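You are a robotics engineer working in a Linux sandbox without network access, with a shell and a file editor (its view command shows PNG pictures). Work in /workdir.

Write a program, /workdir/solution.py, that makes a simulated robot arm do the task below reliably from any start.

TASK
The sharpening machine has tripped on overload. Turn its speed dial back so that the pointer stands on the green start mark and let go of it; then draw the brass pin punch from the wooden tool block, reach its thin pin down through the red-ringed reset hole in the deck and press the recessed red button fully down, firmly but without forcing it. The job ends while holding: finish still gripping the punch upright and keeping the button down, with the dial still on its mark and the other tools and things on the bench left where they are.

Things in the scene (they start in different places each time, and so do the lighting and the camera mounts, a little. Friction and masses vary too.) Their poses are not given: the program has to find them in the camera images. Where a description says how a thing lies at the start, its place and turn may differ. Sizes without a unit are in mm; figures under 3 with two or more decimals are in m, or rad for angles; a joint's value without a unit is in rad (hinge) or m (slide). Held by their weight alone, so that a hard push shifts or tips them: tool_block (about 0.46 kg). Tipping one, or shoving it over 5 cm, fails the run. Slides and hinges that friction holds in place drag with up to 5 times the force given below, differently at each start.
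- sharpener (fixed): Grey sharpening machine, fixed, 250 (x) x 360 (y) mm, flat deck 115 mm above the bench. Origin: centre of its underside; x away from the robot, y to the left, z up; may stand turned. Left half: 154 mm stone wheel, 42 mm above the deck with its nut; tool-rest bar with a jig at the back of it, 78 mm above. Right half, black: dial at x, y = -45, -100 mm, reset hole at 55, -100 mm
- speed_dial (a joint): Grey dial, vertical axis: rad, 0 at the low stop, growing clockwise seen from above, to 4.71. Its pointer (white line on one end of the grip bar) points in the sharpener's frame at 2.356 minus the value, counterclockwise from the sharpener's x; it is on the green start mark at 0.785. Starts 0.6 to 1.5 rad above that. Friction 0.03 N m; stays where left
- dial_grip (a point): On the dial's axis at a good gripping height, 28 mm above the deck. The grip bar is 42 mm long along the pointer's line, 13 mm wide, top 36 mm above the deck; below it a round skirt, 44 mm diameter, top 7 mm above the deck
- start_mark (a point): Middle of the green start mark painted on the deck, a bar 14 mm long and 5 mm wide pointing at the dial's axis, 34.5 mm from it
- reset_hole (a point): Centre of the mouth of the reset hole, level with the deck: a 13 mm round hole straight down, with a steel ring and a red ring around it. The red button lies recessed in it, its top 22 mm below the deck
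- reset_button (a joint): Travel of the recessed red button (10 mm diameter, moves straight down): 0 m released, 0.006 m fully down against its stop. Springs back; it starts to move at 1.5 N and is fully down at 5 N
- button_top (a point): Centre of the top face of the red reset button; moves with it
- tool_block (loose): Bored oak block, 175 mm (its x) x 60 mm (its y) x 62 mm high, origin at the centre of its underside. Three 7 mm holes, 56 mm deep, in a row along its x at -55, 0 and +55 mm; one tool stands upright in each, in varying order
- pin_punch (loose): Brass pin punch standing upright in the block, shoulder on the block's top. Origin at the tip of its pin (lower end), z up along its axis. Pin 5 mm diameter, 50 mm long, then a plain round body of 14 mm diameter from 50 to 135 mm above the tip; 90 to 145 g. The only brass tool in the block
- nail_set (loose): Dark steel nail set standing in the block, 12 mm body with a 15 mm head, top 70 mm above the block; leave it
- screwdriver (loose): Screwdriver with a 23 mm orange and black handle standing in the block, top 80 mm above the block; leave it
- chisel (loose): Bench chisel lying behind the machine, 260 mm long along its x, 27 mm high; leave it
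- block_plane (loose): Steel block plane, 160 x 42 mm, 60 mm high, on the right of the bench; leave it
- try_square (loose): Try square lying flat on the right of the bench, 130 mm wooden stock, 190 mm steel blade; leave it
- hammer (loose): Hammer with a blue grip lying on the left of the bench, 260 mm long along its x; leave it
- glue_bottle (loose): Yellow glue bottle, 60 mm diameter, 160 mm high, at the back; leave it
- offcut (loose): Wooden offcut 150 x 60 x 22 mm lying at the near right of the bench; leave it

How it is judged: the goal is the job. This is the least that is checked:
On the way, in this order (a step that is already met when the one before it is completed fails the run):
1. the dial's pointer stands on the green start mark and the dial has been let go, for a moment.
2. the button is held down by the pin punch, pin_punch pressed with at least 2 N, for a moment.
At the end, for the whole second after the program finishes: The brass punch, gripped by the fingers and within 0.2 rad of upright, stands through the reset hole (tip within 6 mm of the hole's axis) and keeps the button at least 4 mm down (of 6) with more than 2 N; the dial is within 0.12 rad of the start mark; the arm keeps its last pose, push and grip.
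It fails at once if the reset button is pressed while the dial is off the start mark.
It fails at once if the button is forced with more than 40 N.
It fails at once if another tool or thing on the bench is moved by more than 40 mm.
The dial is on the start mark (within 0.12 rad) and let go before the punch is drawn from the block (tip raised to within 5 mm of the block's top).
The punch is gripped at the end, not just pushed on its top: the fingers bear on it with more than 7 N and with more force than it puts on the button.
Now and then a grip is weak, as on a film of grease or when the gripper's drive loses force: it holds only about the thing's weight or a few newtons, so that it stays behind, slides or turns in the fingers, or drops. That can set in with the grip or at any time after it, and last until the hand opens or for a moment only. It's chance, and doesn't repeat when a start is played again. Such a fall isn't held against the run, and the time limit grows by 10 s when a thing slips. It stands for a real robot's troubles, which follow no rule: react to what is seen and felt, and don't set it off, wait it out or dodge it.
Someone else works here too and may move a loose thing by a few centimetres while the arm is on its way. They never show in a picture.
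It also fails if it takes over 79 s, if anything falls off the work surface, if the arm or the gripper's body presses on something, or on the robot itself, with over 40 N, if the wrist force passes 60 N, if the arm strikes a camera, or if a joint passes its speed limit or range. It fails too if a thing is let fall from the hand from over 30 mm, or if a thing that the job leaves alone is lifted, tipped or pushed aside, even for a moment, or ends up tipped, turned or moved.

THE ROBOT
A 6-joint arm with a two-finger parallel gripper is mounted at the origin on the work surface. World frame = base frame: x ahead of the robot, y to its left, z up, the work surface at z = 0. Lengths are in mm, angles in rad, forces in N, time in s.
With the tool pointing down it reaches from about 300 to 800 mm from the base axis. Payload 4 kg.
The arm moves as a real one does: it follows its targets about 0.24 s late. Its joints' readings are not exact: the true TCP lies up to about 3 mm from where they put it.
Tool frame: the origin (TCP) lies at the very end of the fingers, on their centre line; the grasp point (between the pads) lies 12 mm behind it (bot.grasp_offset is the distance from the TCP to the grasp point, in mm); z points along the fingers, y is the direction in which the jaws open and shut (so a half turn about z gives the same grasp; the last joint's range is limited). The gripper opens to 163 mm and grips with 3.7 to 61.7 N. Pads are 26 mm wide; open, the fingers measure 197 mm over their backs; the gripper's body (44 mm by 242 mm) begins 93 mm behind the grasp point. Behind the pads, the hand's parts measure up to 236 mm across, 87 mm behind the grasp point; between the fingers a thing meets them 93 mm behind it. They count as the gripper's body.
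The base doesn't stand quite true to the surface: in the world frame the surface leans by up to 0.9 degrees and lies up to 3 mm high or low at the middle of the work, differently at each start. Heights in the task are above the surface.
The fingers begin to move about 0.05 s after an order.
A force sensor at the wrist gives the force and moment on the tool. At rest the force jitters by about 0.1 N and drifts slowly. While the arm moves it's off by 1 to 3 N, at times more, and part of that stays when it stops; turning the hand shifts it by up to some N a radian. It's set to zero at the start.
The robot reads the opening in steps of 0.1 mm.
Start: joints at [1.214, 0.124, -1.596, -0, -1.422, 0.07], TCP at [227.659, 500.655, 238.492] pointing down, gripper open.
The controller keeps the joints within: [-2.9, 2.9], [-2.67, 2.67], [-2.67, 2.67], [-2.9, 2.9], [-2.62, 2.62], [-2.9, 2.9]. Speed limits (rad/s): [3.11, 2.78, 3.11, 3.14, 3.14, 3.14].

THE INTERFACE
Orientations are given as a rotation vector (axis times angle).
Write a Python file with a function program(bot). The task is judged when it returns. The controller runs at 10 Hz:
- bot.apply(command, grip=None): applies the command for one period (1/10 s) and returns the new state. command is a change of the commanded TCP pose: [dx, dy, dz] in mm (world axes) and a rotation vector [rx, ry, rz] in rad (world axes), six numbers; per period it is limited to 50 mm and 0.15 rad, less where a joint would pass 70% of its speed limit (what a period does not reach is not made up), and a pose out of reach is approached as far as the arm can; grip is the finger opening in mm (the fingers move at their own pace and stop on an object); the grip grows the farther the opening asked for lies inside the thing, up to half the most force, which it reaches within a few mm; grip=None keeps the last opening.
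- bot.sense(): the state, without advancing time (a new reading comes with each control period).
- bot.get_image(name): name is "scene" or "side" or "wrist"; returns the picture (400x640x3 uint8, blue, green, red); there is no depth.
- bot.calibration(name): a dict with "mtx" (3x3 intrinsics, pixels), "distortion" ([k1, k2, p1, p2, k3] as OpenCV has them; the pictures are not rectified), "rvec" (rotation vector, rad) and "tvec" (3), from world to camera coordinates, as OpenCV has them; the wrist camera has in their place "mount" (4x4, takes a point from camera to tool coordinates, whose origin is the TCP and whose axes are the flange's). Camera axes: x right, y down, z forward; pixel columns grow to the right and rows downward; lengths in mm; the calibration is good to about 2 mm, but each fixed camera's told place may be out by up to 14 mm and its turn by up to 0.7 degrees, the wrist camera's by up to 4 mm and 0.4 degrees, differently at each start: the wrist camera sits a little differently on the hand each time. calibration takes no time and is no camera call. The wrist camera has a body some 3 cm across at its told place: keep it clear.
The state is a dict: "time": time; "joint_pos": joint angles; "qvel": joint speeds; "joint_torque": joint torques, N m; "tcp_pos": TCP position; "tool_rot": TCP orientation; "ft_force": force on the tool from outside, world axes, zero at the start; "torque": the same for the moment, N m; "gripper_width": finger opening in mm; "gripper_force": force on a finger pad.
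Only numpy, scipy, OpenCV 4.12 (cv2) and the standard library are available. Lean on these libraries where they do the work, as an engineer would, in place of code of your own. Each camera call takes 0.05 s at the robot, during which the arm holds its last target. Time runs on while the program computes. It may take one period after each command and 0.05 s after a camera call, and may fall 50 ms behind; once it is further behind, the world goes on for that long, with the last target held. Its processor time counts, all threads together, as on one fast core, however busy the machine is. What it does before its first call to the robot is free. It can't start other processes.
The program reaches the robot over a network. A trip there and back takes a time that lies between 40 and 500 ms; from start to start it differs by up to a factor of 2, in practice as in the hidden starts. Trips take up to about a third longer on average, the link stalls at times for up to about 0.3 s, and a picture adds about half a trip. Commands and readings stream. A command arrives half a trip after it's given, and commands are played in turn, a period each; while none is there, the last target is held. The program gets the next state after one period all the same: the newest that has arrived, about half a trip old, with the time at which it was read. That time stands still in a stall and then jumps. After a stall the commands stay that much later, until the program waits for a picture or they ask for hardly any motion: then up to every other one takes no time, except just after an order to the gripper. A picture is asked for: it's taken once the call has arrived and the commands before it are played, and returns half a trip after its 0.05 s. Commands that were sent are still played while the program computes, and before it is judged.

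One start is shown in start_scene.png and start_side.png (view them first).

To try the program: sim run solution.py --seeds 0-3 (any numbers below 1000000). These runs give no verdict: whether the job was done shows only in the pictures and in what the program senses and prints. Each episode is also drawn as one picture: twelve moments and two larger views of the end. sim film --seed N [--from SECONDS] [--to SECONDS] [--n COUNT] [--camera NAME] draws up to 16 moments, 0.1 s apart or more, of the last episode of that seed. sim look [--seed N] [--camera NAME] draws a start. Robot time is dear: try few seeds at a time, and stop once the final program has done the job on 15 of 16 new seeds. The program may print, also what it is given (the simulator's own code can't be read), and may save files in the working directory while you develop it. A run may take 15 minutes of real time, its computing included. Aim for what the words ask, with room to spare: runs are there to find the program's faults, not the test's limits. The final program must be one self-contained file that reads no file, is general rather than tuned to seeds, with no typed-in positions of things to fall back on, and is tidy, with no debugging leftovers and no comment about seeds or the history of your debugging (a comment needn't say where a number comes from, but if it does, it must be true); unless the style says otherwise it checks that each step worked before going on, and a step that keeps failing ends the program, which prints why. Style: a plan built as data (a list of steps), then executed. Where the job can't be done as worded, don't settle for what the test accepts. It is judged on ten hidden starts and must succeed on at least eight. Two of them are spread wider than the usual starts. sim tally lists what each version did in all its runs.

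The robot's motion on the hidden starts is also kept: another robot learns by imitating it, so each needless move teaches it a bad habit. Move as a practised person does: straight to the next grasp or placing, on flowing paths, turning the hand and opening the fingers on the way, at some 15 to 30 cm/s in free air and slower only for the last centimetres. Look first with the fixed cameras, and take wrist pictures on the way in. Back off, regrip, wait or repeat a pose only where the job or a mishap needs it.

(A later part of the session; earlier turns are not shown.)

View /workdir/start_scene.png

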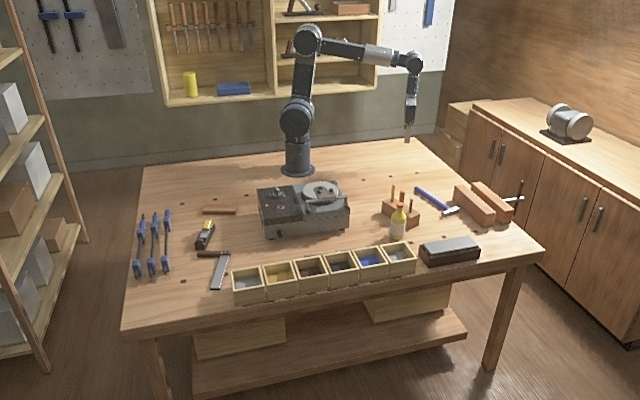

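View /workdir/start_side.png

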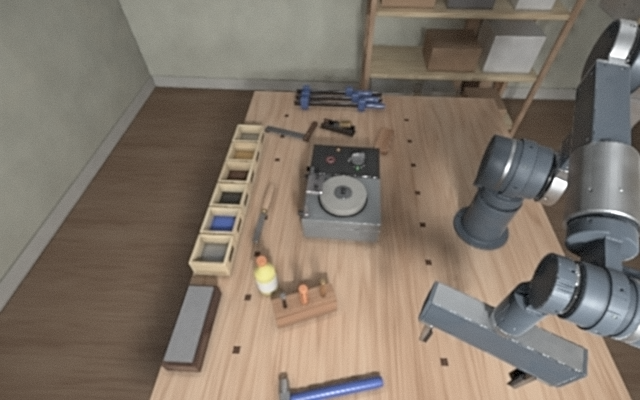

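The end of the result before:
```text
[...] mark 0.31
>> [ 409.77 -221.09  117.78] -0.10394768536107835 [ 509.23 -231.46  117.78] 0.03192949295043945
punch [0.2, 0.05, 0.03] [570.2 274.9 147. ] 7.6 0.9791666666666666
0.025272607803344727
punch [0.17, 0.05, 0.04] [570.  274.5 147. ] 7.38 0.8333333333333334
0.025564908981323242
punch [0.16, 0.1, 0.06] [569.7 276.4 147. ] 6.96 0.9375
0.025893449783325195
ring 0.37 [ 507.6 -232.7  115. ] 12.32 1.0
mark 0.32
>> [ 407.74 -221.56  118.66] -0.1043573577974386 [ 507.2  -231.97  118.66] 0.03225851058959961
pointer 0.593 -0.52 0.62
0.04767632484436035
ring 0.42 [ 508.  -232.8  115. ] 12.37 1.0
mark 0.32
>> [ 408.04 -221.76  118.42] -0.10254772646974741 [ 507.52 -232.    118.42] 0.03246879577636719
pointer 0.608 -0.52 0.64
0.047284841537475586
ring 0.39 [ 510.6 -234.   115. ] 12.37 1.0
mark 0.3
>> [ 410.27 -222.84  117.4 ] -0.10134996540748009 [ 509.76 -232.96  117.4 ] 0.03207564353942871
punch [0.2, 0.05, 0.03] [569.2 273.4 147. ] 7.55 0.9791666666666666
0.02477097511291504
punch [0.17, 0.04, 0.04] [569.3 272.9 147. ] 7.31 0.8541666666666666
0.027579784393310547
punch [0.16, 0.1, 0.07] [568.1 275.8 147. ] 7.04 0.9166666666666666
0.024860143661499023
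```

```bash
cd /workdir; cat > mot.py <<'E'


# ---------------------------------------------------------------- motion

PERIOD = 0.1
FAST, SLOW, ACCELERATION = 270.0, 70.0, 550.0
MM_PER_RAD = 200.0


def pointing_down(yaw):
    return turn(yaw) * Rotation.from_rotvec([np.pi, 0.0, 0.0])


def trajectory(start, legs):
    """Poses (x, y, z, yaw), one per period, along straight legs (pose, speed, blend) with rounded corners."""
    scale = np.array([1.0, 1.0, 1.0, MM_PER_RAD])
    corners = [start * scale] + [np.asarray(pose) * scale for pose, _, _ in legs]
    points, limits = [corners[0]], [0.0]
    for i, (_, speed, blend) in enumerate(legs, 1):
        corner, back = corners[i], points[-1] - corners[i]
        ahead = corners[i + 1] - corner if i < len(legs) else 0 * corner
        enter, leave = (corner + d * min(1.0, blend / (np.linalg.norm(d) + 1e-9)) for d in (back, ahead))
        u = np.linspace(0, 1, 41)[1:, None]
        points += list(points[-1] + u * (enter - points[-1]))
        points += list((1 - u) ** 2 * enter + 2 * u * (1 - u) * corner + u ** 2 * leave)
        limits += [speed] * 40 + list(np.linspace(speed, legs[min(i, len(legs) - 1)][1], 40))
    points, limits = np.array(points), np.array(limits)
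    keep = np.r_[True, np.linalg.norm(np.diff(points, axis=0), axis=1) > 1e-6]
    points, limits = points[keep], limits[keep]
    if len(points) < 3:
        return np.empty((0, 4))
    steps = np.linalg.norm(np.diff(points, axis=0), axis=1)
    bend = np.linalg.norm(np.diff(np.diff(points, axis=0) / steps[:, None], axis=0), axis=1) / steps[1:]
    limits[1:-1] = np.minimum(limits[1:-1], np.sqrt(1.5 * ACCELERATION / (bend + 1e-9)))
    limits[-1] = 0.0
    way = np.r_[0, np.cumsum(steps)]
    speeds = np.sqrt((limits ** 2 + 2 * ACCELERATION * np.abs(way[:, None] - way)).min(1))
    times = np.r_[0, np.cumsum(2 * steps / (speeds[1:] + speeds[:-1]))]
    count = int(np.ceil(times[-1] / PERIOD))
    at = np.arange(count + 2) * times[-1] / count
    poses = np.column_stack([np.interp(at, times, column) for column in points.T])
    return (poses[1:] + poses[:-1]) / 2 / scale


class Arm:
    """The robot with its commanded pose (x, y, z, yaw of the downward-pointing hand)."""

    def __init__(self, bot):
        self.bot, self.state = bot, bot.sense()
        self.rotation = Rotation.from_rotvec(self.state["tool_rot"])
        x_axis = self.rotation.apply([1.0, 0.0, 0.0])
        self.pose = np.r_[self.state["tcp_pos"], np.arctan2(x_axis[1], x_axis[0])]
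        self.wrist = bot.calibration("wrist")
        self.mount = self.wrist["mount"][:3, :3], self.wrist["mount"][:3, 3]

    def step(self, pose, grip=None):
        rotation = pointing_down(pose[3])
        self.state = self.bot.apply(np.r_[pose[:3] - self.pose[:3], (rotation * self.rotation.inv()).as_rotvec()], grip)
        self.pose, self.rotation = np.array(pose, float), rotation

    def move(self, *legs, grip=None, watch=None):
        for pose in trajectory(self.pose, legs):
            self.step(pose, grip)
            if watch:
                watch()

    def hold(self, periods, grip=None):
        for _ in range(periods):
            self.step(self.pose, grip)

    def close(self, opening):
        """Close until the fingers have come to rest; returns the width they stopped at."""
        before = self.state["gripper_width"]
        for _ in range(20):
            last = self.state
            self.hold(1, opening)
            width = self.state["gripper_width"]
            if self.state["time"] > last["time"] and width < before - 1 and abs(width - last["gripper_width"]) < 0.4:
                break
        return width

    def fixed_view(self, name):
        calibration = self.bot.calibration(name)
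        rot = Rotation.from_rotvec(np.ravel(calibration["rvec"])).as_matrix().T
        return View(self.bot.get_image(name), calibration, rot, -rot @ np.ravel(calibration["tvec"]))

    def wrist_view(self, settle=3):
        self.hold(settle)
        image = self.bot.get_image("wrist")
        self.state = self.bot.sense()
        tool = Rotation.from_rotvec(self.state["tool_rot"]).as_matrix()
        return View(image, self.wrist, tool @ self.mount[0], self.state["tcp_pos"] + tool @ self.mount[1])


def leg(point, yaw, speed=FAST, blend=0.0):
    return np.r_[point, yaw], speed, blend
E
cat > seq.py <<'E'


def program(bot):
    arm = Arm(bot)
    _, centre, yaw, _ = find_machine(arm.fixed_view("side"))
    arm.mount = calibrate_mount(bot.get_image("wrist"), arm.wrist, arm.state["gripper_width"])
    dial = centre + turn(yaw).apply(DIAL)
    arm.move(leg(dial + 110 * UP, yaw + 0.52), grip=38)
    view = arm.wrist_view()
    centre, yaw = locate_machine(view, centre, yaw)
    dial = centre + turn(yaw).apply(DIAL)
    pointer = read_pointer(view, dial)
    print("dial", dial.round(1), yaw)
    arm.move(leg(dial + 50 * UP, pointer, FAST, 15), leg(dial + 15 * UP, pointer, SLOW))
    print("dial width", arm.close(5))
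    arm.move(leg(dial + 15 * UP, yaw + np.pi / 2, 220))
    arm.hold(2)
    arm.hold(1, 38)
    view = arm.wrist_view(2)
    print("dial error", read_pointer(view, dial) - yaw - np.pi / 2)
    _, punch, row, _ = find_block(arm.fixed_view("side"), centre)
    punch[2] += centre[2] - DECK_Z
    hover = punch + turn(row).apply([-25, -10, 0])
    hover[2] = centre[2] + 100
    arm.move(leg(dial + 105 * UP, arm.pose[3], FAST, 60), leg(hover, row))
    p = find_punch(arm.wrist_view(), punch)
    print(p - punch)
    punch = p
    arm.move(leg(punch + 20 * UP, row, FAST, 18), leg(punch - 38 * UP, row, 100))
    print("punch width", arm.close(0))
    hole = centre + turn(yaw).apply(HOLE)
    tip = 97
    high = centre[2] + 78 + 30 + tip
    short = hole + turn(row).apply([0, 26, 0])
    arm.move(leg(punch + 17 * UP, row, 110), leg(np.r_[punch[:2], high], row, FAST, 80),
             leg(np.r_[short[:2], high], row, FAST, 60), leg(short + (tip + 50) * UP, row))
    view = arm.wrist_view()
    h = find_ring(view, hole, 20)
    print(h - hole)
    hole = h
    arm.move(leg(hole + (tip + 18) * UP, row, FAST, 15), leg(hole + (tip - 12) * UP, row, 50))
    base = arm.state["ft_force"][2]
    for _ in range(100):
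        arm.step(arm.pose - [0, 0, 0.4, 0])
        if arm.state["ft_force"][2] - base > 7:
            break
    arm.hold(15)
    arm.wrist_view(0)
E
cat > rec.py <<'E'


import pickle as _pk, time as _tm, traceback as _tb
_program = program
class _Rec:
    def __init__(s, bot): s.b = bot; s.log = []; s.im = []; s.c = np.zeros(3); s.g = None
    def __getattr__(s, n): return getattr(s.b, n)
    def apply(s, c, grip=None):
        st = s.b.apply(c, grip); s.c = s.c + c[:3]; s.g = grip if grip is not None else s.g
        s.log.append((st, s.c, s.g)); return st
    def get_image(s, n):
        im = s.b.get_image(n); s.im.append((n, im, s.b.sense(), s.b.calibration(n))); return im
def program(bot):
    r = _Rec(bot); r.c = bot.sense()['tcp_pos'].copy()
    try: _program(r)
    except Exception: print(_tb.format_exc())
    st = bot.sense(); k = int(_tm.time()*1000) % 10**9
    print('REC', k, 't', round(st['time'], 1), 'F', st['ft_force'].round(1), 'w', round(st['gripper_width'], 1), 'gf', round(st['gripper_force'], 1))
    _pk.dump((r.log, r.im), open('/workdir/d/r_%d.pkl' % k, 'wb'))
E
cat > show.py <<'E'
import pickle,sys,glob,numpy as np,cv2,os
from scipy.spatial.transform import Rotation as Ro
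np.set_printoptions(precision=1,suppress=True,linewidth=200,floatmode='fixed')
f=max(glob.glob('d/r_*'),key=os.path.getmtime) if sys.argv[1]=='last' else 'd/r_%s.pkl'%sys.argv[1]
log,im=pickle.load(open(f,'rb'))
a,b=map(float,sys.argv[2:4])
for s,c,g in log:
    x=Ro.from_rotvec(s['tool_rot']).apply([1,0,0])
    if a<=s['time']<=b: print('%.2f'%s['time'],c,s['tcp_pos']-c,'%.2f'%np.arctan2(x[1],x[0]),s['ft_force'],'%.2f'%s['torque'][2],g,'%.1f %.1f'%(s['gripper_width'],s['gripper_force']))
I=[i[1] for i in im if i[0]=='wrist'][1:]
I+=[0*I[0]]*(-len(I)%3)
cv2.imwrite('d/v.png',np.vstack([np.hstack(I[i:i+3]) for i in range(0,len(I),3)]))
E
cat vis.py mot.py seq.py rec.py > dev.py; sim run dev.py --seeds 0; python3 show.py last 3 99
```

View /workdir/d/v.png

```text
seed 0: ran (27.13 s, 0.05 s of it while the program computed)
  peaks (forces smoothed over 0.04 s; joint_speed as a share of its limit): {'wrist_N': 22.51, 'joint_speed': 0.38}
  printed:
    mount [ 1.35 -1.94  0.16] [1.  6.  2.7] 0.9871794871794872
    ring 0.38 [ 509.4 -232.3  115. ] 12.32 1.0
    mark 0.34
    pointer 0.593 -0.19 0.63
    dial [ 409.5 -221.   119. ] -0.108256217290708
    dial width 12.852
    pointer 1.448 -0.19 0.66
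    dial error -0.014132763093943623
    punch [0.21, 0.09, 0.06] [570.8 277.1 151. ] 7.64 1.0
    [4.63351405 3.4937448  0.        ]
    punch width 13.23
    ring 0.3 [ 508.8 -231.9  119. ] 12.28 1.0
    [-0.09047232 -0.06232429  0.        ]
    REC 224949160 t 25.8 F [ 0.4  0.  13.5] w 13.2 gf 30.8
seed 0 drawn, picture: /workdir/pics/film_10_0.png
1 run
3.00 [373.9 -79.7 227.3] [-23.5  90.7   1.4] 0.60 [-0.1 -1.3  0.3] -0.01 38 38.1 0.0
3.10 [ 380.3 -104.9  226.8] [-23.5  91.1   1.6] 0.57 [1.1 0.6 0.4] 0.01 38 38.1 0.0
3.20 [ 386.6 -130.0  226.4] [-23.8  91.8   1.7] 0.54 [ 0.2 -0.5 -0.1] -0.02 38 38.1 0.0
3.30 [ 392.6 -153.6  225.9] [-23.7  91.2   1.8] 0.52 [ 0.6 -0.5 -0.3] 0.01 38 38.1 0.0
3.40 [ 397.6 -173.5  225.6] [-22.5  86.5   1.9] 0.49 [ 0.1 -0.6  0.4] 0.01 38 38.1 0.0
3.50 [ 401.1 -187.3  225.3] [-19.9  75.7   1.8] 0.46 [ 1.1  0.1 -0.7] -0.01 38 38.1 0.0
3.60 [ 403.2 -195.7  225.2] [-16.2  60.5   1.5] 0.43 [ 0.1 -0.3 -0.8] 0.01 38 38.1 0.0
3.70 [ 404.9 -202.4  225.1] [-12.8  46.2   1.1] 0.41 [ 0.7 -1.0  0.2] 0.00 38 38.1 0.0
3.80 [ 405.7 -205.7  225.0] [-9.9 32.7  0.6] 0.39 [ 1.0 -0.9  0.3] -0.01 38 38.1 0.0
3.90 [ 405.7 -205.7  225.0] [-6.7 20.2  0.5] 0.38 [ 0.7 -0.9 -0.6] -0.00 38 38.1 0.0
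4.00 [ 405.7 -205.7  225.0] [-3.6 11.2  0.9] 0.37 [ 0.2 -0.2 -0.1] -0.01 38 38.1 0.0
4.10 [ 405.7 -205.7  225.0] [-1.7  5.6  1.0] 0.37 [ 0.8 -0.8 -0.0] -0.00 38 38.1 0.0
4.44 [ 405.8 -206.0  224.0] [-0.1  1.3  2.0] 0.36 [ 0.7 -0.3 -0.1] 0.01 38 38.1 0.0
4.54 [ 406.0 -207.0  220.3] [-0.2  2.1  5.7] 0.36 [ 0.6 -0.2 -0.1] -0.00 38 38.1 0.0
4.64 [ 406.5 -209.0  212.9] [-0.6  3.9 12.8] 0.36 [ 0.7 -0.3 -0.0] 0.01 38 38.1 0.0
4.74 [ 407.3 -212.1  201.7] [-0.7  6.3 23.3] 0.37 [ 0.5 -0.3  0.2] 0.00 38 38.1 0.0
4.84 [ 408.2 -215.9  187.7] [-0.0  8.6 35.6] 0.38 [ 0.6 -0.3  0.6] -0.00 38 38.1 0.0
4.94 [ 409.0 -219.2  173.5] [-0.1 10.0 43.7] 0.41 [ 1.0 -0.1  0.8] -0.01 38 38.1 0.0
5.04 [ 409.4 -220.7  161.6] [-0.3  9.2 46.0] 0.45 [ 0.4 -0.6 -0.0] -0.04 38 38.1 0.0
5.14 [ 409.5 -221.0  152.9] [ 0.3  6.5 43.1] 0.49 [-0.5 -0.7 -1.1] -0.00 38 38.1 0.0
5.24 [ 409.5 -221.0  146.2] [ 0.9  3.7 37.1] 0.53 [ 0.8 -1.0  0.3] 0.01 38 38.1 0.0
5.34 [ 409.5 -221.0  139.7] [ 1.0  1.7 31.4] 0.56 [ 0.6 -0.3  0.2] -0.00 38 38.1 0.0
5.44 [ 409.5 -221.0  135.2] [ 0.8  1.0 25.5] 0.58 [ 0.3 -0.2  0.2] -0.00 38 38.1 0.0
5.54 [ 409.5 -221.0  134.0] [ 0.6  0.7 18.4] 0.59 [ 0.5 -0.2  0.2] 0.00 38 38.1 0.0
5.64 [ 409.5 -221.0  134.0] [ 0.5  0.6 11.5] 0.59 [ 0.2 -0.2 -0.0] -0.02 5 38.1 0.0
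5.74 [ 409.5 -221.0  134.0] [0.3 0.6 6.4] 0.59 [ 0.7 -0.3  0.3] -0.00 5 36.5 0.0
5.84 [ 409.5 -221.0  134.0] [0.2 0.6 3.4] 0.59 [ 0.7 -0.3 -0.2] 0.00 5 21.3 0.0
5.94 [ 409.5 -221.0  134.0] [0.4 0.4 2.7] 0.59 [-2.8  0.9 14.8] -0.05 5 12.9 30.9
6.03 [ 409.5 -221.0  134.0] [0.4 0.4 2.7] 0.59 [-2.6  1.4 14.4] -0.07 5 12.9 30.9
6.14 [ 409.5 -221.0  134.0] [0.4 0.3 2.7] 0.59 [-3.5  1.8 15.0] -0.08 5 12.9 30.9
6.24 [ 409.5 -221.0  134.0] [0.4 0.3 2.7] 0.59 [-4.2  2.2 15.3] -0.09 5 12.9 30.9
6.33 [ 409.5 -221.0  134.0] [0.4 0.3 2.7] 0.59 [-4.1  2.0 15.3] -0.17 5 12.9 30.9
6.43 [ 409.5 -221.0  134.0] [0.4 0.3 2.7] 0.60 [-4.2  2.0 15.3] -0.14 5 12.9 30.9
6.54 [ 409.5 -221.0  134.0] [0.4 0.4 2.7] 0.63 [-4.8  2.0 15.6] -0.17 5 12.9 30.9
6.64 [ 409.5 -221.0  134.0] [0.4 0.3 2.7] 0.67 [-4.2  2.0 15.5] -0.16 5 12.9 30.9
6.74 [ 409.5 -221.0  134.0] [0.5 0.3 2.7] 0.74 [-4.1  2.0 15.3] -0.15 5 12.9 30.9
6.84 [ 409.5 -221.0  134.0] [0.5 0.3 2.7] 0.83 [-3.8  2.0 15.4] -0.16 5 12.9 30.9
6.94 [ 409.5 -221.0  134.0] [0.5 0.3 2.7] 0.92 [-4.0  2.5 16.8] -0.15 5 12.9 30.9
7.04 [ 409.5 -221.0  134.0] [0.5 0.3 2.7] 1.03 [-3.9  2.5 19.2] -0.15 5 12.9 30.9
7.14 [ 409.5 -221.0  134.0] [0.5 0.3 2.6] 1.13 [-3.6  3.2 20.0] -0.15 5 12.9 30.9
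7.24 [ 409.5 -221.0  134.0] [0.5 0.3 2.6] 1.23 [-3.0  3.6 20.0] -0.15 5 12.9 30.9
7.34 [ 409.5 -221.0  134.0] [0.5 0.3 2.6] 1.31 [-2.4  3.4 21.3] -0.15 5 12.9 30.9
7.44 [ 409.5 -221.0  134.0] [0.5 0.3 2.6] 1.37 [-3.0  4.3 21.5] -0.14 5 12.9 30.9
7.54 [ 409.5 -221.0  134.0] [0.5 0.3 2.6] 1.42 [-2.5  4.5 21.9] -0.13 5 12.9 30.9
7.63 [ 409.5 -221.0  134.0] [0.5 0.3 2.6] 1.44 [-2.6  4.2 22.0] -0.14 38 12.9 30.9
7.74 [ 409.5 -221.0  134.0] [0.4 0.4 2.2] 1.45 [-1.1  1.1 -1.7] 0.00 38 14.2 0.0
7.83 [ 409.5 -221.0  134.0] [0.7 0.2 1.6] 1.46 [-0.3  0.2  0.3] 0.00 38 28.0 0.0
8.45 [ 409.5 -221.0  135.4] [ 0.3  0.4 -0.6] 1.46 [-0.3  0.2  0.3] -0.00 38 38.1 0.0
8.55 [ 409.5 -221.0  140.9] [ 0.3  0.4 -6.1] 1.46 [-0.4  0.1  0.1] -0.00 38 38.1 0.0
8.65 [ 409.5 -221.0  151.8] [  0.3   0.4 -17.0] 1.46 [-0.3  0.0  0.1] -0.02 38 38.1 0.0
8.75 [ 409.6 -220.6  168.3] [ -0.6   0.4 -33.5] 1.46 [ 0.2  0.1 -0.1] 0.01 38 38.1 0.0
8.84 [ 410.4 -217.6  188.2] [ -3.5  -1.7 -51.5] 1.46 [-0.7  0.2 -1.1] 0.00 38 38.1 0.0
8.95 [ 412.5 -209.9  205.7] [ -5.1  -9.6 -58.7] 1.46 [-1.4 -0.4 -1.1] -0.00 38 38.1 0.0
9.05 [ 415.9 -197.2  217.0] [ -7.0 -23.0 -54.4] 1.46 [-0.9 -0.5 -0.1] 0.00 38 38.1 0.0
9.15 [ 420.8 -178.9  222.4] [-10.7 -40.1 -42.2] 1.44 [-0.1 -0.4  0.2] 0.01 38 38.1 0.0
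9.25 [ 426.6 -157.3  223.3] [-14.4 -56.1 -26.9] 1.42 [-0.4 -0.6  0.4] -0.00 38 38.1 0.0
9.35 [ 432.6 -135.1  223.1] [-17.1 -68.0 -13.7] 1.39 [-0.1 -0.6  0.3] -0.01 38 38.1 0.0
9.44 [ 438.6 -112.9  222.9] [-19.2 -76.6  -5.7] 1.34 [-0.5 -0.1  1.4] 0.01 38 38.1 0.0
9.55 [444.6 -90.7 222.7] [-19.5 -78.9  -0.5] 1.28 [ 0.0 -0.2 -0.2] 0.01 38 38.1 0.0
9.65 [450.5 -68.5 222.4] [-19.0 -80.8   2.6] 1.22 [ 0.7 -0.8  0.4] -0.00 38 38.1 0.0
9.75 [456.5 -46.3 222.2] [-18.8 -82.2   4.1] 1.15 [-0.1 -0.6  0.2] 0.01 38 38.1 0.0
9.84 [462.5 -24.0 222.0] [-19.6 -84.8   4.5] 1.09 [0.1 0.1 0.6] -0.00 38 38.1 0.0
9.94 [468.5  -1.8 221.8] [-20.7 -85.1   4.5] 1.02 [-0.3  0.6 -0.6] -0.01 38 38.1 0.0
10.05 [474.5  20.4 221.5] [-21.1 -83.4   4.3] 0.95 [-0.0  0.7 -0.3] -0.01 38 38.1 0.0
10.15 [480.4  42.6 221.3] [-21.4 -83.6   4.5] 0.88 [ 0.2  0.8 -0.7] -0.01 38 38.1 0.0
10.25 [486.4  64.8 221.1] [-21.7 -83.7   4.5] 0.81 [-1.0  0.1  0.1] -0.02 38 38.1 0.0
10.35 [492.4  87.0 220.8] [-21.6 -83.8   4.5] 0.74 [ 0.4 -1.1 -0.5] -0.00 38 38.1 0.0
10.45 [498.4 109.2 220.6] [-21.5 -83.8   4.6] 0.67 [ 0.1  0.3 -0.4] 0.01 38 38.1 0.0
10.55 [504.3 131.4 220.4] [-21.4 -83.9   4.6] 0.60 [ 0.9 -0.5  0.5] -0.01 38 38.1 0.0
10.65 [510.3 153.6 220.2] [-21.4 -83.9   4.7] 0.53 [ 0.9 -1.0  0.7] -0.00 38 38.1 0.0
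10.74 [516.3 175.9 219.9] [-21.8 -85.8   4.8] 0.46 [ 1.0 -1.2  0.4] -0.01 38 38.1 0.0
10.84 [522.3 198.1 219.7] [-21.7 -85.8   4.8] 0.39 [ 0.3 -1.2 -0.8] -0.02 38 38.1 0.0
10.95 [528.0 219.3 219.5] [-20.6 -82.8   4.9] 0.32 [ 1.4 -1.2 -0.0] -0.02 38 38.1 0.0
11.05 [532.8 237.2 219.3] [-18.9 -78.4   4.9] 0.25 [ 1.8 -0.3  0.1] -0.02 38 38.1 0.0
11.15 [536.4 250.4 219.2] [-15.8 -69.3   4.9] 0.18 [ 0.2 -0.5 -0.4] 0.01 38 38.1 0.0
11.25 [538.5 258.2 219.1] [-12.3 -55.8   4.7] 0.11 [ 0.9 -0.1  0.3] -0.01 38 38.1 0.0
11.35 [539.8 263.2 219.0] [ -8.6 -41.7   4.4] 0.05 [ 0.5 -0.7  0.3] -0.01 38 38.1 0.0
11.44 [540.5 265.7 219.0] [ -5.5 -29.8   4.0] 0.01 [ 0.9 -1.1 -1.0] -0.02 38 38.1 0.0
11.55 [540.5 265.7 219.0] [ -2.4 -17.4   3.6] -0.03 [ 0.7 -0.5 -0.1] -0.01 38 38.1 0.0
11.65 [540.5 265.7 219.0] [-0.6 -9.8  3.5] -0.05 [ 1.1 -0.7  0.6] -0.02 38 38.1 0.0
11.74 [540.5 265.7 219.0] [ 0.2 -5.2  3.2] -0.07 [ 1.1 -1.3  0.2] -0.00 38 38.1 0.0
12.09 [541.2 265.9 217.9] [-0.7 -0.2  2.4] -0.08 [ 1.0 -0.8  0.1] -0.02 38 38.1 0.0
12.19 [544.0 267.0 213.4] [-3.5 -1.0  6.8] -0.08 [ 0.9 -0.9 -0.0] -0.00 38 38.1 0.0
12.29 [549.7 269.1 204.4] [-9.1 -3.1 15.4] -0.08 [ 0.7 -0.8  0.1] -0.01 38 38.1 0.0
12.39 [558.2 272.3 191.0] [-17.2  -6.2  27.7] -0.08 [ 0.5 -0.7  0.2] -0.04 38 38.1 0.0
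12.49 [566.3 275.4 174.7] [-22.9  -7.9  40.6] -0.08 [ 0.4 -0.4  0.6] -0.00 38 38.1 0.0
12.59 [570.1 276.9 159.9] [-22.1  -6.7  48.1] -0.08 [ 0.3 -0.5  0.6] -0.01 38 38.1 0.0
12.69 [570.8 277.1 148.6] [-16.4  -3.4  48.0] -0.08 [ 0.4 -0.9  0.4] -0.02 38 38.1 0.0
12.79 [570.8 277.1 138.6] [-9.7 -1.1 43.3] -0.08 [ 0.5 -0.3  0.1] -0.01 38 38.1 0.0
12.89 [570.8 277.1 128.7] [-4.8 -0.1 38.8] -0.08 [ 0.5 -1.0 -0.5] -0.01 38 38.1 0.0
12.99 [570.8 277.1 119.7] [-0.6  1.1 37.5] -0.08 [ 1.0 -1.2  0.3] -0.02 38 38.1 0.0
13.09 [570.8 277.1 114.4] [ 0.7  1.2 33.0] -0.08 [ 1.1 -0.5  0.1] -0.01 38 38.1 0.0
13.19 [570.8 277.1 113.0] [ 0.4  0.9 23.8] -0.08 [ 0.9 -0.6  0.3] -0.01 38 38.1 0.0
13.29 [570.8 277.1 113.0] [ 0.1  0.6 14.3] -0.08 [ 0.9 -0.8 -0.5] 0.00 0 38.1 0.0
13.38 [570.8 277.1 113.0] [-0.0  0.4  7.9] -0.08 [ 0.9 -0.8 -0.4] -0.02 0 37.3 0.0
13.49 [570.8 277.1 113.0] [0.0 0.4 3.8] -0.08 [ 0.5 -0.6 -0.1] -0.02 0 21.3 0.0
13.59 [570.8 277.1 113.0] [0.6 0.5 3.0] -0.08 [-0.2 -0.9  8.1] -0.02 0 13.2 30.8
13.69 [570.8 277.1 113.0] [0.8 0.6 3.0] -0.08 [-0.8 -1.4  8.8] -0.02 0 13.2 30.8
13.79 [570.8 277.1 114.3] [1.0 0.7 1.7] -0.08 [-1.1 -1.7  8.6] -0.01 0 13.2 30.8
13.89 [570.8 277.1 119.6] [ 1.1  0.7 -3.5] -0.08 [-1.0 -1.7  8.6] -0.02 0 13.2 30.8
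13.99 [570.8 277.1 128.8] [  1.1   0.7 -12.8] -0.08 [-1.0 -1.8  8.8] -0.01 0 13.2 30.8
14.09 [570.8 277.1 139.5] [  1.1   0.7 -23.5] -0.08 [-0.9 -1.6  8.6] -0.02 0 13.2 30.8
14.19 [570.8 277.1 150.3] [ -0.5  -0.1 -33.9] -0.08 [ 0.8 -0.7 -1.8] -0.02 0 13.2 30.8
14.29 [570.8 277.1 161.0] [ -1.9  -0.9 -39.3] -0.08 [ 1.4 -0.3 -1.9] -0.03 0 13.2 30.8
14.39 [570.8 277.1 172.6] [ -0.8  -0.3 -39.9] -0.08 [ 0.9 -1.0 -1.2] -0.00 0 13.2 30.8
14.49 [570.8 277.1 187.8] [  0.3   0.3 -43.0] -0.08 [ 0.6 -1.0 -1.0] -0.01 0 13.2 30.8
14.59 [570.8 277.1 208.2] [  0.4   0.4 -52.4] -0.08 [ 0.7 -1.0 -1.5] -0.01 0 13.2 30.8
14.68 [570.8 277.1 232.8] [  0.3   0.3 -66.7] -0.08 [ 0.6 -0.8 -1.3] -0.03 0 13.2 30.8
14.79 [570.6 275.6 258.9] [  0.4   1.8 -78.0] -0.08 [ 0.8 -0.9 -1.3] -0.02 0 13.2 30.8
14.89 [569.9 269.7 282.9] [  1.2   7.7 -84.0] -0.08 [ 0.4 -1.3 -1.9] -0.01 0 13.2 30.8
14.99 [568.5 258.1 301.7] [  2.9  19.2 -81.1] -0.08 [ 0.4 -0.8 -1.5] -0.00 0 13.2 30.8
15.09 [566.3 240.8 314.5] [  5.3  35.3 -70.1] -0.08 [ 0.2  0.2 -1.0] -0.01 0 13.2 30.8
15.19 [563.5 217.7 321.7] [  8.1  54.1 -53.8] -0.08 [ 1.5  0.1 -0.4] -0.02 0 13.2 30.8
15.29 [560.3 191.9 323.9] [ 10.5  71.3 -35.6] -0.08 [ 0.8  0.4 -1.0] -0.02 0 13.2 30.8
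15.39 [557.0 165.8 324.0] [ 12.2  83.2 -19.9] -0.08 [ 1.1 -0.8 -1.2] -0.01 0 13.2 30.8
15.49 [553.8 139.6 324.0] [14.1 90.0 -7.4] -0.08 [ 0.7 -0.2  0.2] -0.02 0 13.2 30.8
15.58 [550.6 113.5 324.0] [14.3 94.6 -1.9] -0.08 [ 0.8 -1.3 -0.6] 0.00 0 13.2 30.8
15.69 [547.3  87.4 324.0] [13.8 93.6  1.1] -0.08 [ 1.3 -1.0 -1.4] -0.00 0 13.2 30.8
15.79 [544.1  61.3 324.0] [13.4 94.0  2.4] -0.08 [ 1.7 -0.4 -1.0] -0.01 0 13.2 30.8
15.89 [540.8  35.2 324.0] [12.7 94.0  3.0] -0.08 [ 1.4 -0.6 -1.4] -0.01 0 13.2 30.8
15.99 [537.6   9.0 324.0] [12.3 94.1  3.2] -0.08 [ 0.4 -0.7 -0.6] -0.02 0 13.2 30.8
16.09 [534.4 -17.1 324.0] [12.3 94.2  3.3] -0.08 [ 1.4 -0.4 -0.8] -0.02 0 13.2 30.8
16.19 [531.1 -43.2 324.0] [12.2 94.3  3.3] -0.08 [ 1.3 -0.8 -1.4] -0.01 0 13.2 30.8
16.29 [527.9 -69.3 324.0] [12.1 94.4  3.3] -0.08 [ 1.3 -1.5 -1.0] 0.00 0 13.2 30.8
16.39 [524.7 -95.4 324.0] [12.1 94.4  3.3] -0.08 [ 0.0 -1.6 -0.7] -0.00 0 13.2 30.8
16.49 [ 521.4 -121.5  324.0] [12.0 94.5  3.2] -0.08 [ 0.8 -0.5 -0.9] 0.01 0 13.2 30.8
16.59 [ 518.2 -147.5  323.5] [12.0 94.5  3.7] -0.08 [ 0.3 -1.2 -1.4] -0.02 0 13.2 30.8
16.68 [ 515.3 -170.7  319.9] [11.9 95.5  7.3] -0.08 [ 0.1 -0.5 -0.9] -0.02 0 13.2 30.8
16.79 [ 513.2 -188.0  310.9] [ 9.8 87.3 16.2] -0.08 [ 0.9 -0.4 -0.9] -0.00 0 13.2 30.8
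16.89 [ 511.8 -198.9  297.1] [ 7.1 74.0 29.0] -0.08 [ 1.6 -0.9 -0.7] -0.02 0 13.2 30.8
16.99 [ 511.2 -204.1  282.9] [ 5.1 55.6 41.2] -0.08 [ 0.9 -1.2 -0.5] -0.03 0 13.2 30.8
17.09 [ 511.0 -205.6  272.6] [ 3.3 36.4 46.6] -0.08 [ 0.9 -1.4 -0.2] -0.00 0 13.2 30.8
17.19 [ 511.0 -205.9  267.4] [ 3.0 20.5 44.2] -0.08 [ 1.1 -1.7 -0.1] -0.02 0 13.2 30.8
17.29 [ 511.0 -205.9  266.0] [ 1.7 10.5 32.2] -0.08 [ 0.4 -1.2 -0.8] -0.01 0 13.2 30.8
17.39 [ 511.0 -205.9  266.0] [ 0.1  5.4 18.5] -0.08 [ 0.8 -1.1 -1.6] 0.02 0 13.2 30.8
17.49 [ 511.0 -205.9  266.0] [-0.4  3.2  9.4] -0.08 [ 0.9 -0.7 -1.8] 0.00 0 13.2 30.8
17.59 [ 511.0 -205.9  266.0] [-0.1  2.0  5.1] -0.08 [ 0.7 -0.5 -1.4] -0.01 0 13.2 30.8
17.96 [ 510.9 -206.6  265.1] [0.4 1.3 2.3] -0.08 [ 0.8 -0.6 -0.8] -0.03 0 13.2 30.8
18.06 [ 510.7 -209.4  261.6] [0.6 4.1 5.5] -0.08 [ 0.9 -0.7 -0.9] -0.00 0 13.2 30.8
18.16 [ 510.2 -215.1  254.6] [ 1.1  9.5 12.2] -0.08 [ 0.8 -0.6 -0.8] -0.02 0 13.2 30.8
18.26 [ 509.6 -223.0  244.2] [ 1.7 16.6 21.6] -0.08 [ 0.7 -0.6 -0.7] -0.02 0 13.2 30.8
18.36 [ 509.0 -229.2  232.7] [ 2.2 20.3 30.4] -0.08 [ 0.8 -0.5  0.0] -0.01 0 13.2 30.8
18.45 [ 508.8 -231.5  223.5] [ 2.2 18.6 34.4] -0.08 [ 0.5 -0.4 -0.5] -0.01 0 13.2 30.8
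18.55 [ 508.8 -231.9  217.6] [ 1.6 13.0 31.8] -0.08 [ 0.4 -0.6 -0.3] -0.01 0 13.2 30.8
18.65 [ 508.8 -231.9  213.1] [ 0.8  7.4 26.2] -0.08 [ 0.6 -0.6 -1.5] -0.03 0 13.2 30.8
18.76 [ 508.8 -231.9  208.5] [ 0.0  3.6 20.6] -0.08 [ 0.8 -0.9 -0.7] -0.01 0 13.2 30.8
18.86 [ 508.8 -231.9  205.1] [-0.1  1.9 17.2] -0.08 [ 0.9 -0.3 -1.2] -0.02 0 13.2 30.8
18.96 [ 508.8 -231.9  204.0] [ 0.1  1.2 13.3] -0.08 [ 0.9 -0.6 -0.9] -0.01 0 13.2 30.8
19.06 [ 508.8 -231.9  203.6] [0.3 0.8 9.4] -0.08 [ 0.7 -0.9 -0.8] -0.03 0 13.2 30.8
19.16 [ 508.8 -231.9  203.2] [0.2 0.7 6.0] -0.08 [ 0.5 -0.8 -0.8] -0.02 0 13.2 30.8
19.26 [ 508.8 -231.9  202.8] [0.1 0.7 3.9] -0.08 [ 0.5 -0.7 -1.1] -0.01 0 13.2 30.8
19.35 [ 508.8 -231.9  202.4] [0.2 0.6 3.2] -0.08 [ 0.7 -0.9 -1.2] -0.01 0 13.2 30.8
19.46 [ 508.8 -231.9  202.0] [0.3 0.5 2.9] -0.08 [ 0.7 -0.7 -0.8] 0.01 0 13.2 30.8
19.56 [ 508.8 -231.9  201.6] [0.3 0.4 2.7] -0.08 [ 1.0 -0.7 -0.8] -0.01 0 13.2 30.8
19.66 [ 508.8 -231.9  201.2] [0.3 0.4 2.5] -0.08 [ 0.7 -0.4 -0.7] -0.01 0 13.2 30.8
19.76 [ 508.8 -231.9  200.8] [0.2 0.4 2.4] -0.08 [ 0.8 -0.7 -0.9] -0.00 0 13.2 30.8
19.86 [ 508.8 -231.9  200.4] [0.2 0.4 2.3] -0.08 [ 0.8 -0.8 -0.8] -0.01 0 13.2 30.8
19.96 [ 508.8 -231.9  200.0] [0.2 0.4 2.3] -0.08 [ 0.8 -0.7 -0.6] -0.01 0 13.2 30.8
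20.06 [ 508.8 -231.9  199.6] [0.2 0.4 2.3] -0.08 [ 0.9 -0.7 -0.8] 0.00 0 13.2 30.8
20.16 [ 508.8 -231.9  199.2] [0.2 0.4 2.3] -0.08 [ 0.9 -0.7 -0.8] -0.01 0 13.2 30.8
20.26 [ 508.8 -231.9  198.8] [0.2 0.4 2.3] -0.08 [ 0.9 -0.6 -0.8] -0.01 0 13.2 30.8
20.36 [ 508.8 -231.9  198.4] [0.2 0.4 2.3] -0.08 [ 0.7 -0.7 -0.9] -0.00 0 13.2 30.8
20.46 [ 508.8 -231.9  198.0] [0.2 0.6 2.3] -0.08 [ 0.9 -0.8 -0.9] -0.00 0 13.2 30.8
20.56 [ 508.8 -231.9  197.6] [0.2 0.6 2.2] -0.08 [ 1.0 -0.8 -0.9] -0.01 0 13.2 30.8
20.66 [ 508.8 -231.9  197.2] [0.2 0.6 2.2] -0.08 [ 0.9 -0.8 -1.0] -0.00 0 13.2 30.8
20.76 [ 508.8 -231.9  196.8] [0.2 0.6 2.2] -0.08 [ 1.0 -0.7 -1.0] -0.01 0 13.2 30.8
20.86 [ 508.8 -231.9  196.4] [0.2 0.6 2.2] -0.08 [ 0.9 -0.9 -0.7] -0.01 0 13.2 30.8
20.96 [ 508.8 -231.9  196.0] [0.2 0.6 2.2] -0.08 [ 0.9 -0.7 -0.8] -0.01 0 13.2 30.8
21.06 [ 508.8 -231.9  195.6] [0.2 0.6 2.2] -0.08 [ 0.8 -0.8 -0.8] -0.01 0 13.2 30.8
21.16 [ 508.8 -231.9  195.2] [0.2 0.6 2.2] -0.08 [ 0.9 -0.8 -0.8] -0.00 0 13.2 30.8
21.26 [ 508.8 -231.9  194.8] [0.2 0.6 2.2] -0.08 [ 0.9 -0.8 -0.8] -0.01 0 13.2 30.8
21.36 [ 508.8 -231.9  194.4] [0.2 0.6 2.2] -0.08 [ 0.8 -0.6 -0.7] -0.01 0 13.2 30.8
21.45 [ 508.8 -231.9  194.0] [0.2 0.6 2.3] -0.08 [ 0.9 -0.7 -0.8] -0.02 0 13.2 30.8
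21.56 [ 508.8 -231.9  193.6] [0.2 0.6 2.2] -0.08 [ 0.8 -0.6 -0.9] -0.01 0 13.2 30.8
21.65 [ 508.8 -231.9  193.2] [0.2 0.6 2.3] -0.08 [ 0.9 -0.4 -0.9] -0.00 0 13.2 30.8
21.75 [ 508.8 -231.9  192.8] [0.2 0.6 2.3] -0.08 [ 0.8 -0.3 -1.0] -0.01 0 13.2 30.8
21.86 [ 508.8 -231.9  192.4] [0.2 0.6 2.2] -0.08 [ 0.9 -0.8 -0.8] -0.01 0 13.2 30.8
21.96 [ 508.8 -231.9  192.0] [0.2 0.6 2.2] -0.08 [ 1.0 -0.5 -0.8] -0.01 0 13.2 30.8
22.06 [ 508.8 -231.9  191.6] [0.2 0.6 2.3] -0.08 [ 0.8 -0.6 -0.7] -0.03 0 13.2 30.8
22.16 [ 508.8 -231.9  191.2] [0.2 0.6 2.2] -0.08 [ 0.7 -0.6 -0.9] -0.01 0 13.2 30.8
22.25 [ 508.8 -231.9  190.8] [0.2 0.6 2.3] -0.08 [ 0.7 -0.8 -0.9] -0.03 0 13.2 30.8
22.36 [ 508.8 -231.9  190.4] [0.3 0.5 2.4] -0.08 [ 0.7 -0.4  0.8] -0.02 0 13.2 30.8
22.46 [ 508.8 -231.9  190.0] [0.4 0.5 2.5] -0.08 [ 0.8 -0.4  0.8] -0.05 0 13.2 30.8
22.56 [ 508.8 -231.9  189.6] [0.3 0.5 2.4] -0.08 [ 0.8 -0.7  1.1] -0.01 0 13.2 30.8
22.66 [ 508.8 -231.9  189.2] [0.3 0.5 2.4] -0.08 [ 0.7 -0.7  1.3] -0.02 0 13.2 30.8
22.76 [ 508.8 -231.9  188.8] [0.3 0.5 2.4] -0.08 [ 0.6 -0.6  1.6] -0.01 0 13.2 30.8
22.86 [ 508.8 -231.9  188.4] [0.3 0.5 2.4] -0.08 [ 1.0 -0.4  1.7] -0.01 0 13.2 30.8
22.96 [ 508.8 -231.9  188.0] [0.3 0.5 2.3] -0.08 [ 0.6 -0.4  2.0] -0.01 0 13.2 30.8
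23.06 [ 508.8 -231.9  187.6] [0.3 0.5 2.4] -0.08 [ 0.6 -0.8  2.4] -0.01 0 13.2 30.8
23.16 [ 508.8 -231.9  187.2] [0.3 0.5 2.3] -0.08 [ 0.6 -0.6  2.6] -0.00 0 13.2 30.8
23.26 [ 508.8 -231.9  186.8] [0.3 0.6 2.3] -0.08 [ 0.7 -0.6  2.8] 0.00 0 13.2 30.8
23.36 [ 508.8 -231.9  186.4] [0.3 0.5 2.4] -0.08 [ 0.8 -0.5  3.0] -0.01 0 13.2 30.8
23.45 [ 508.8 -231.9  186.0] [0.3 0.5 2.4] -0.08 [ 0.7 -0.6  3.2] -0.00 0 13.2 30.8
23.56 [ 508.8 -231.9  185.6] [0.3 0.5 2.4] -0.08 [ 0.9 -0.6  3.5] 0.01 0 13.2 30.8
23.66 [ 508.8 -231.9  185.2] [0.3 0.5 2.3] -0.08 [ 0.7 -0.6  3.5] -0.01 0 13.2 30.8
23.76 [ 508.8 -231.9  184.8] [0.3 0.5 2.3] -0.08 [ 0.8 -0.6  3.9] -0.02 0 13.2 30.8
23.86 [ 508.8 -231.9  184.4] [0.3 0.5 2.4] -0.08 [ 0.8 -0.6  5.6] -0.00 0 13.2 30.8
23.96 [ 508.8 -231.9  184.0] [0.5 0.5 2.7] -0.08 [ 0.9 -0.3  7.2] -0.01 0 13.2 30.8
24.06 [ 508.8 -231.9  184.0] [0.6 0.4 2.6] -0.08 [ 0.5 -0.3  9.2] -0.01 0 13.2 30.8
24.06 [ 508.8 -231.9  184.0] [0.6 0.4 2.6] -0.08 [ 0.5 -0.3  9.2] -0.01 0 13.2 30.8
24.06 [ 508.8 -231.9  184.0] [0.6 0.4 2.6] -0.08 [ 0.5 -0.3  9.2] -0.01 0 13.2 30.8
24.36 [ 508.8 -231.9  184.0] [1.0 0.3 2.5] -0.08 [ 0.3 -0.1 13.0] -0.01 0 13.2 30.8
24.46 [ 508.8 -231.9  184.0] [1.0 0.3 2.4] -0.08 [ 0.3 -0.2 13.3] -0.01 0 13.2 30.8
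24.56 [ 508.8 -231.9  184.0] [1.1 0.2 2.4] -0.08 [ 0.3 -0.1 13.4] -0.00 0 13.2 30.8
24.66 [ 508.8 -231.9  184.0] [1.1 0.2 2.4] -0.08 [ 0.4  0.0 13.4] -0.00 0 13.2 30.8
24.76 [ 508.8 -231.9  184.0] [1.1 0.2 2.4] -0.08 [ 0.2  0.0 13.5] 0.01 0 13.2 30.8
24.86 [ 508.8 -231.9  184.0] [1.1 0.2 2.4] -0.08 [ 0.5 -0.0 13.5] 0.00 0 13.2 30.8
24.96 [ 508.8 -231.9  184.0] [1.1 0.2 2.4] -0.08 [ 0.2 -0.1 13.5] -0.00 0 13.2 30.8
25.06 [ 508.8 -231.9  184.0] [1.1 0.3 2.4] -0.08 [ 0.3 -0.1 13.6] 0.01 0 13.2 30.8
25.15 [ 508.8 -231.9  184.0] [1.1 0.2 2.4] -0.08 [ 0.3 -0.1 13.5] -0.02 0 13.2 30.8
25.26 [ 508.8 -231.9  184.0] [1.1 0.2 2.4] -0.08 [ 0.3 -0.0 13.5] -0.02 0 13.2 30.8
25.36 [ 508.8 -231.9  184.0] [1.1 0.2 2.4] -0.08 [ 0.4 -0.1 13.4] -0.01 0 13.2 30.8
25.46 [ 508.8 -231.9  184.0] [1.1 0.2 2.4] -0.08 [ 0.1 -0.1 13.4] -0.01 0 13.2 30.8
```

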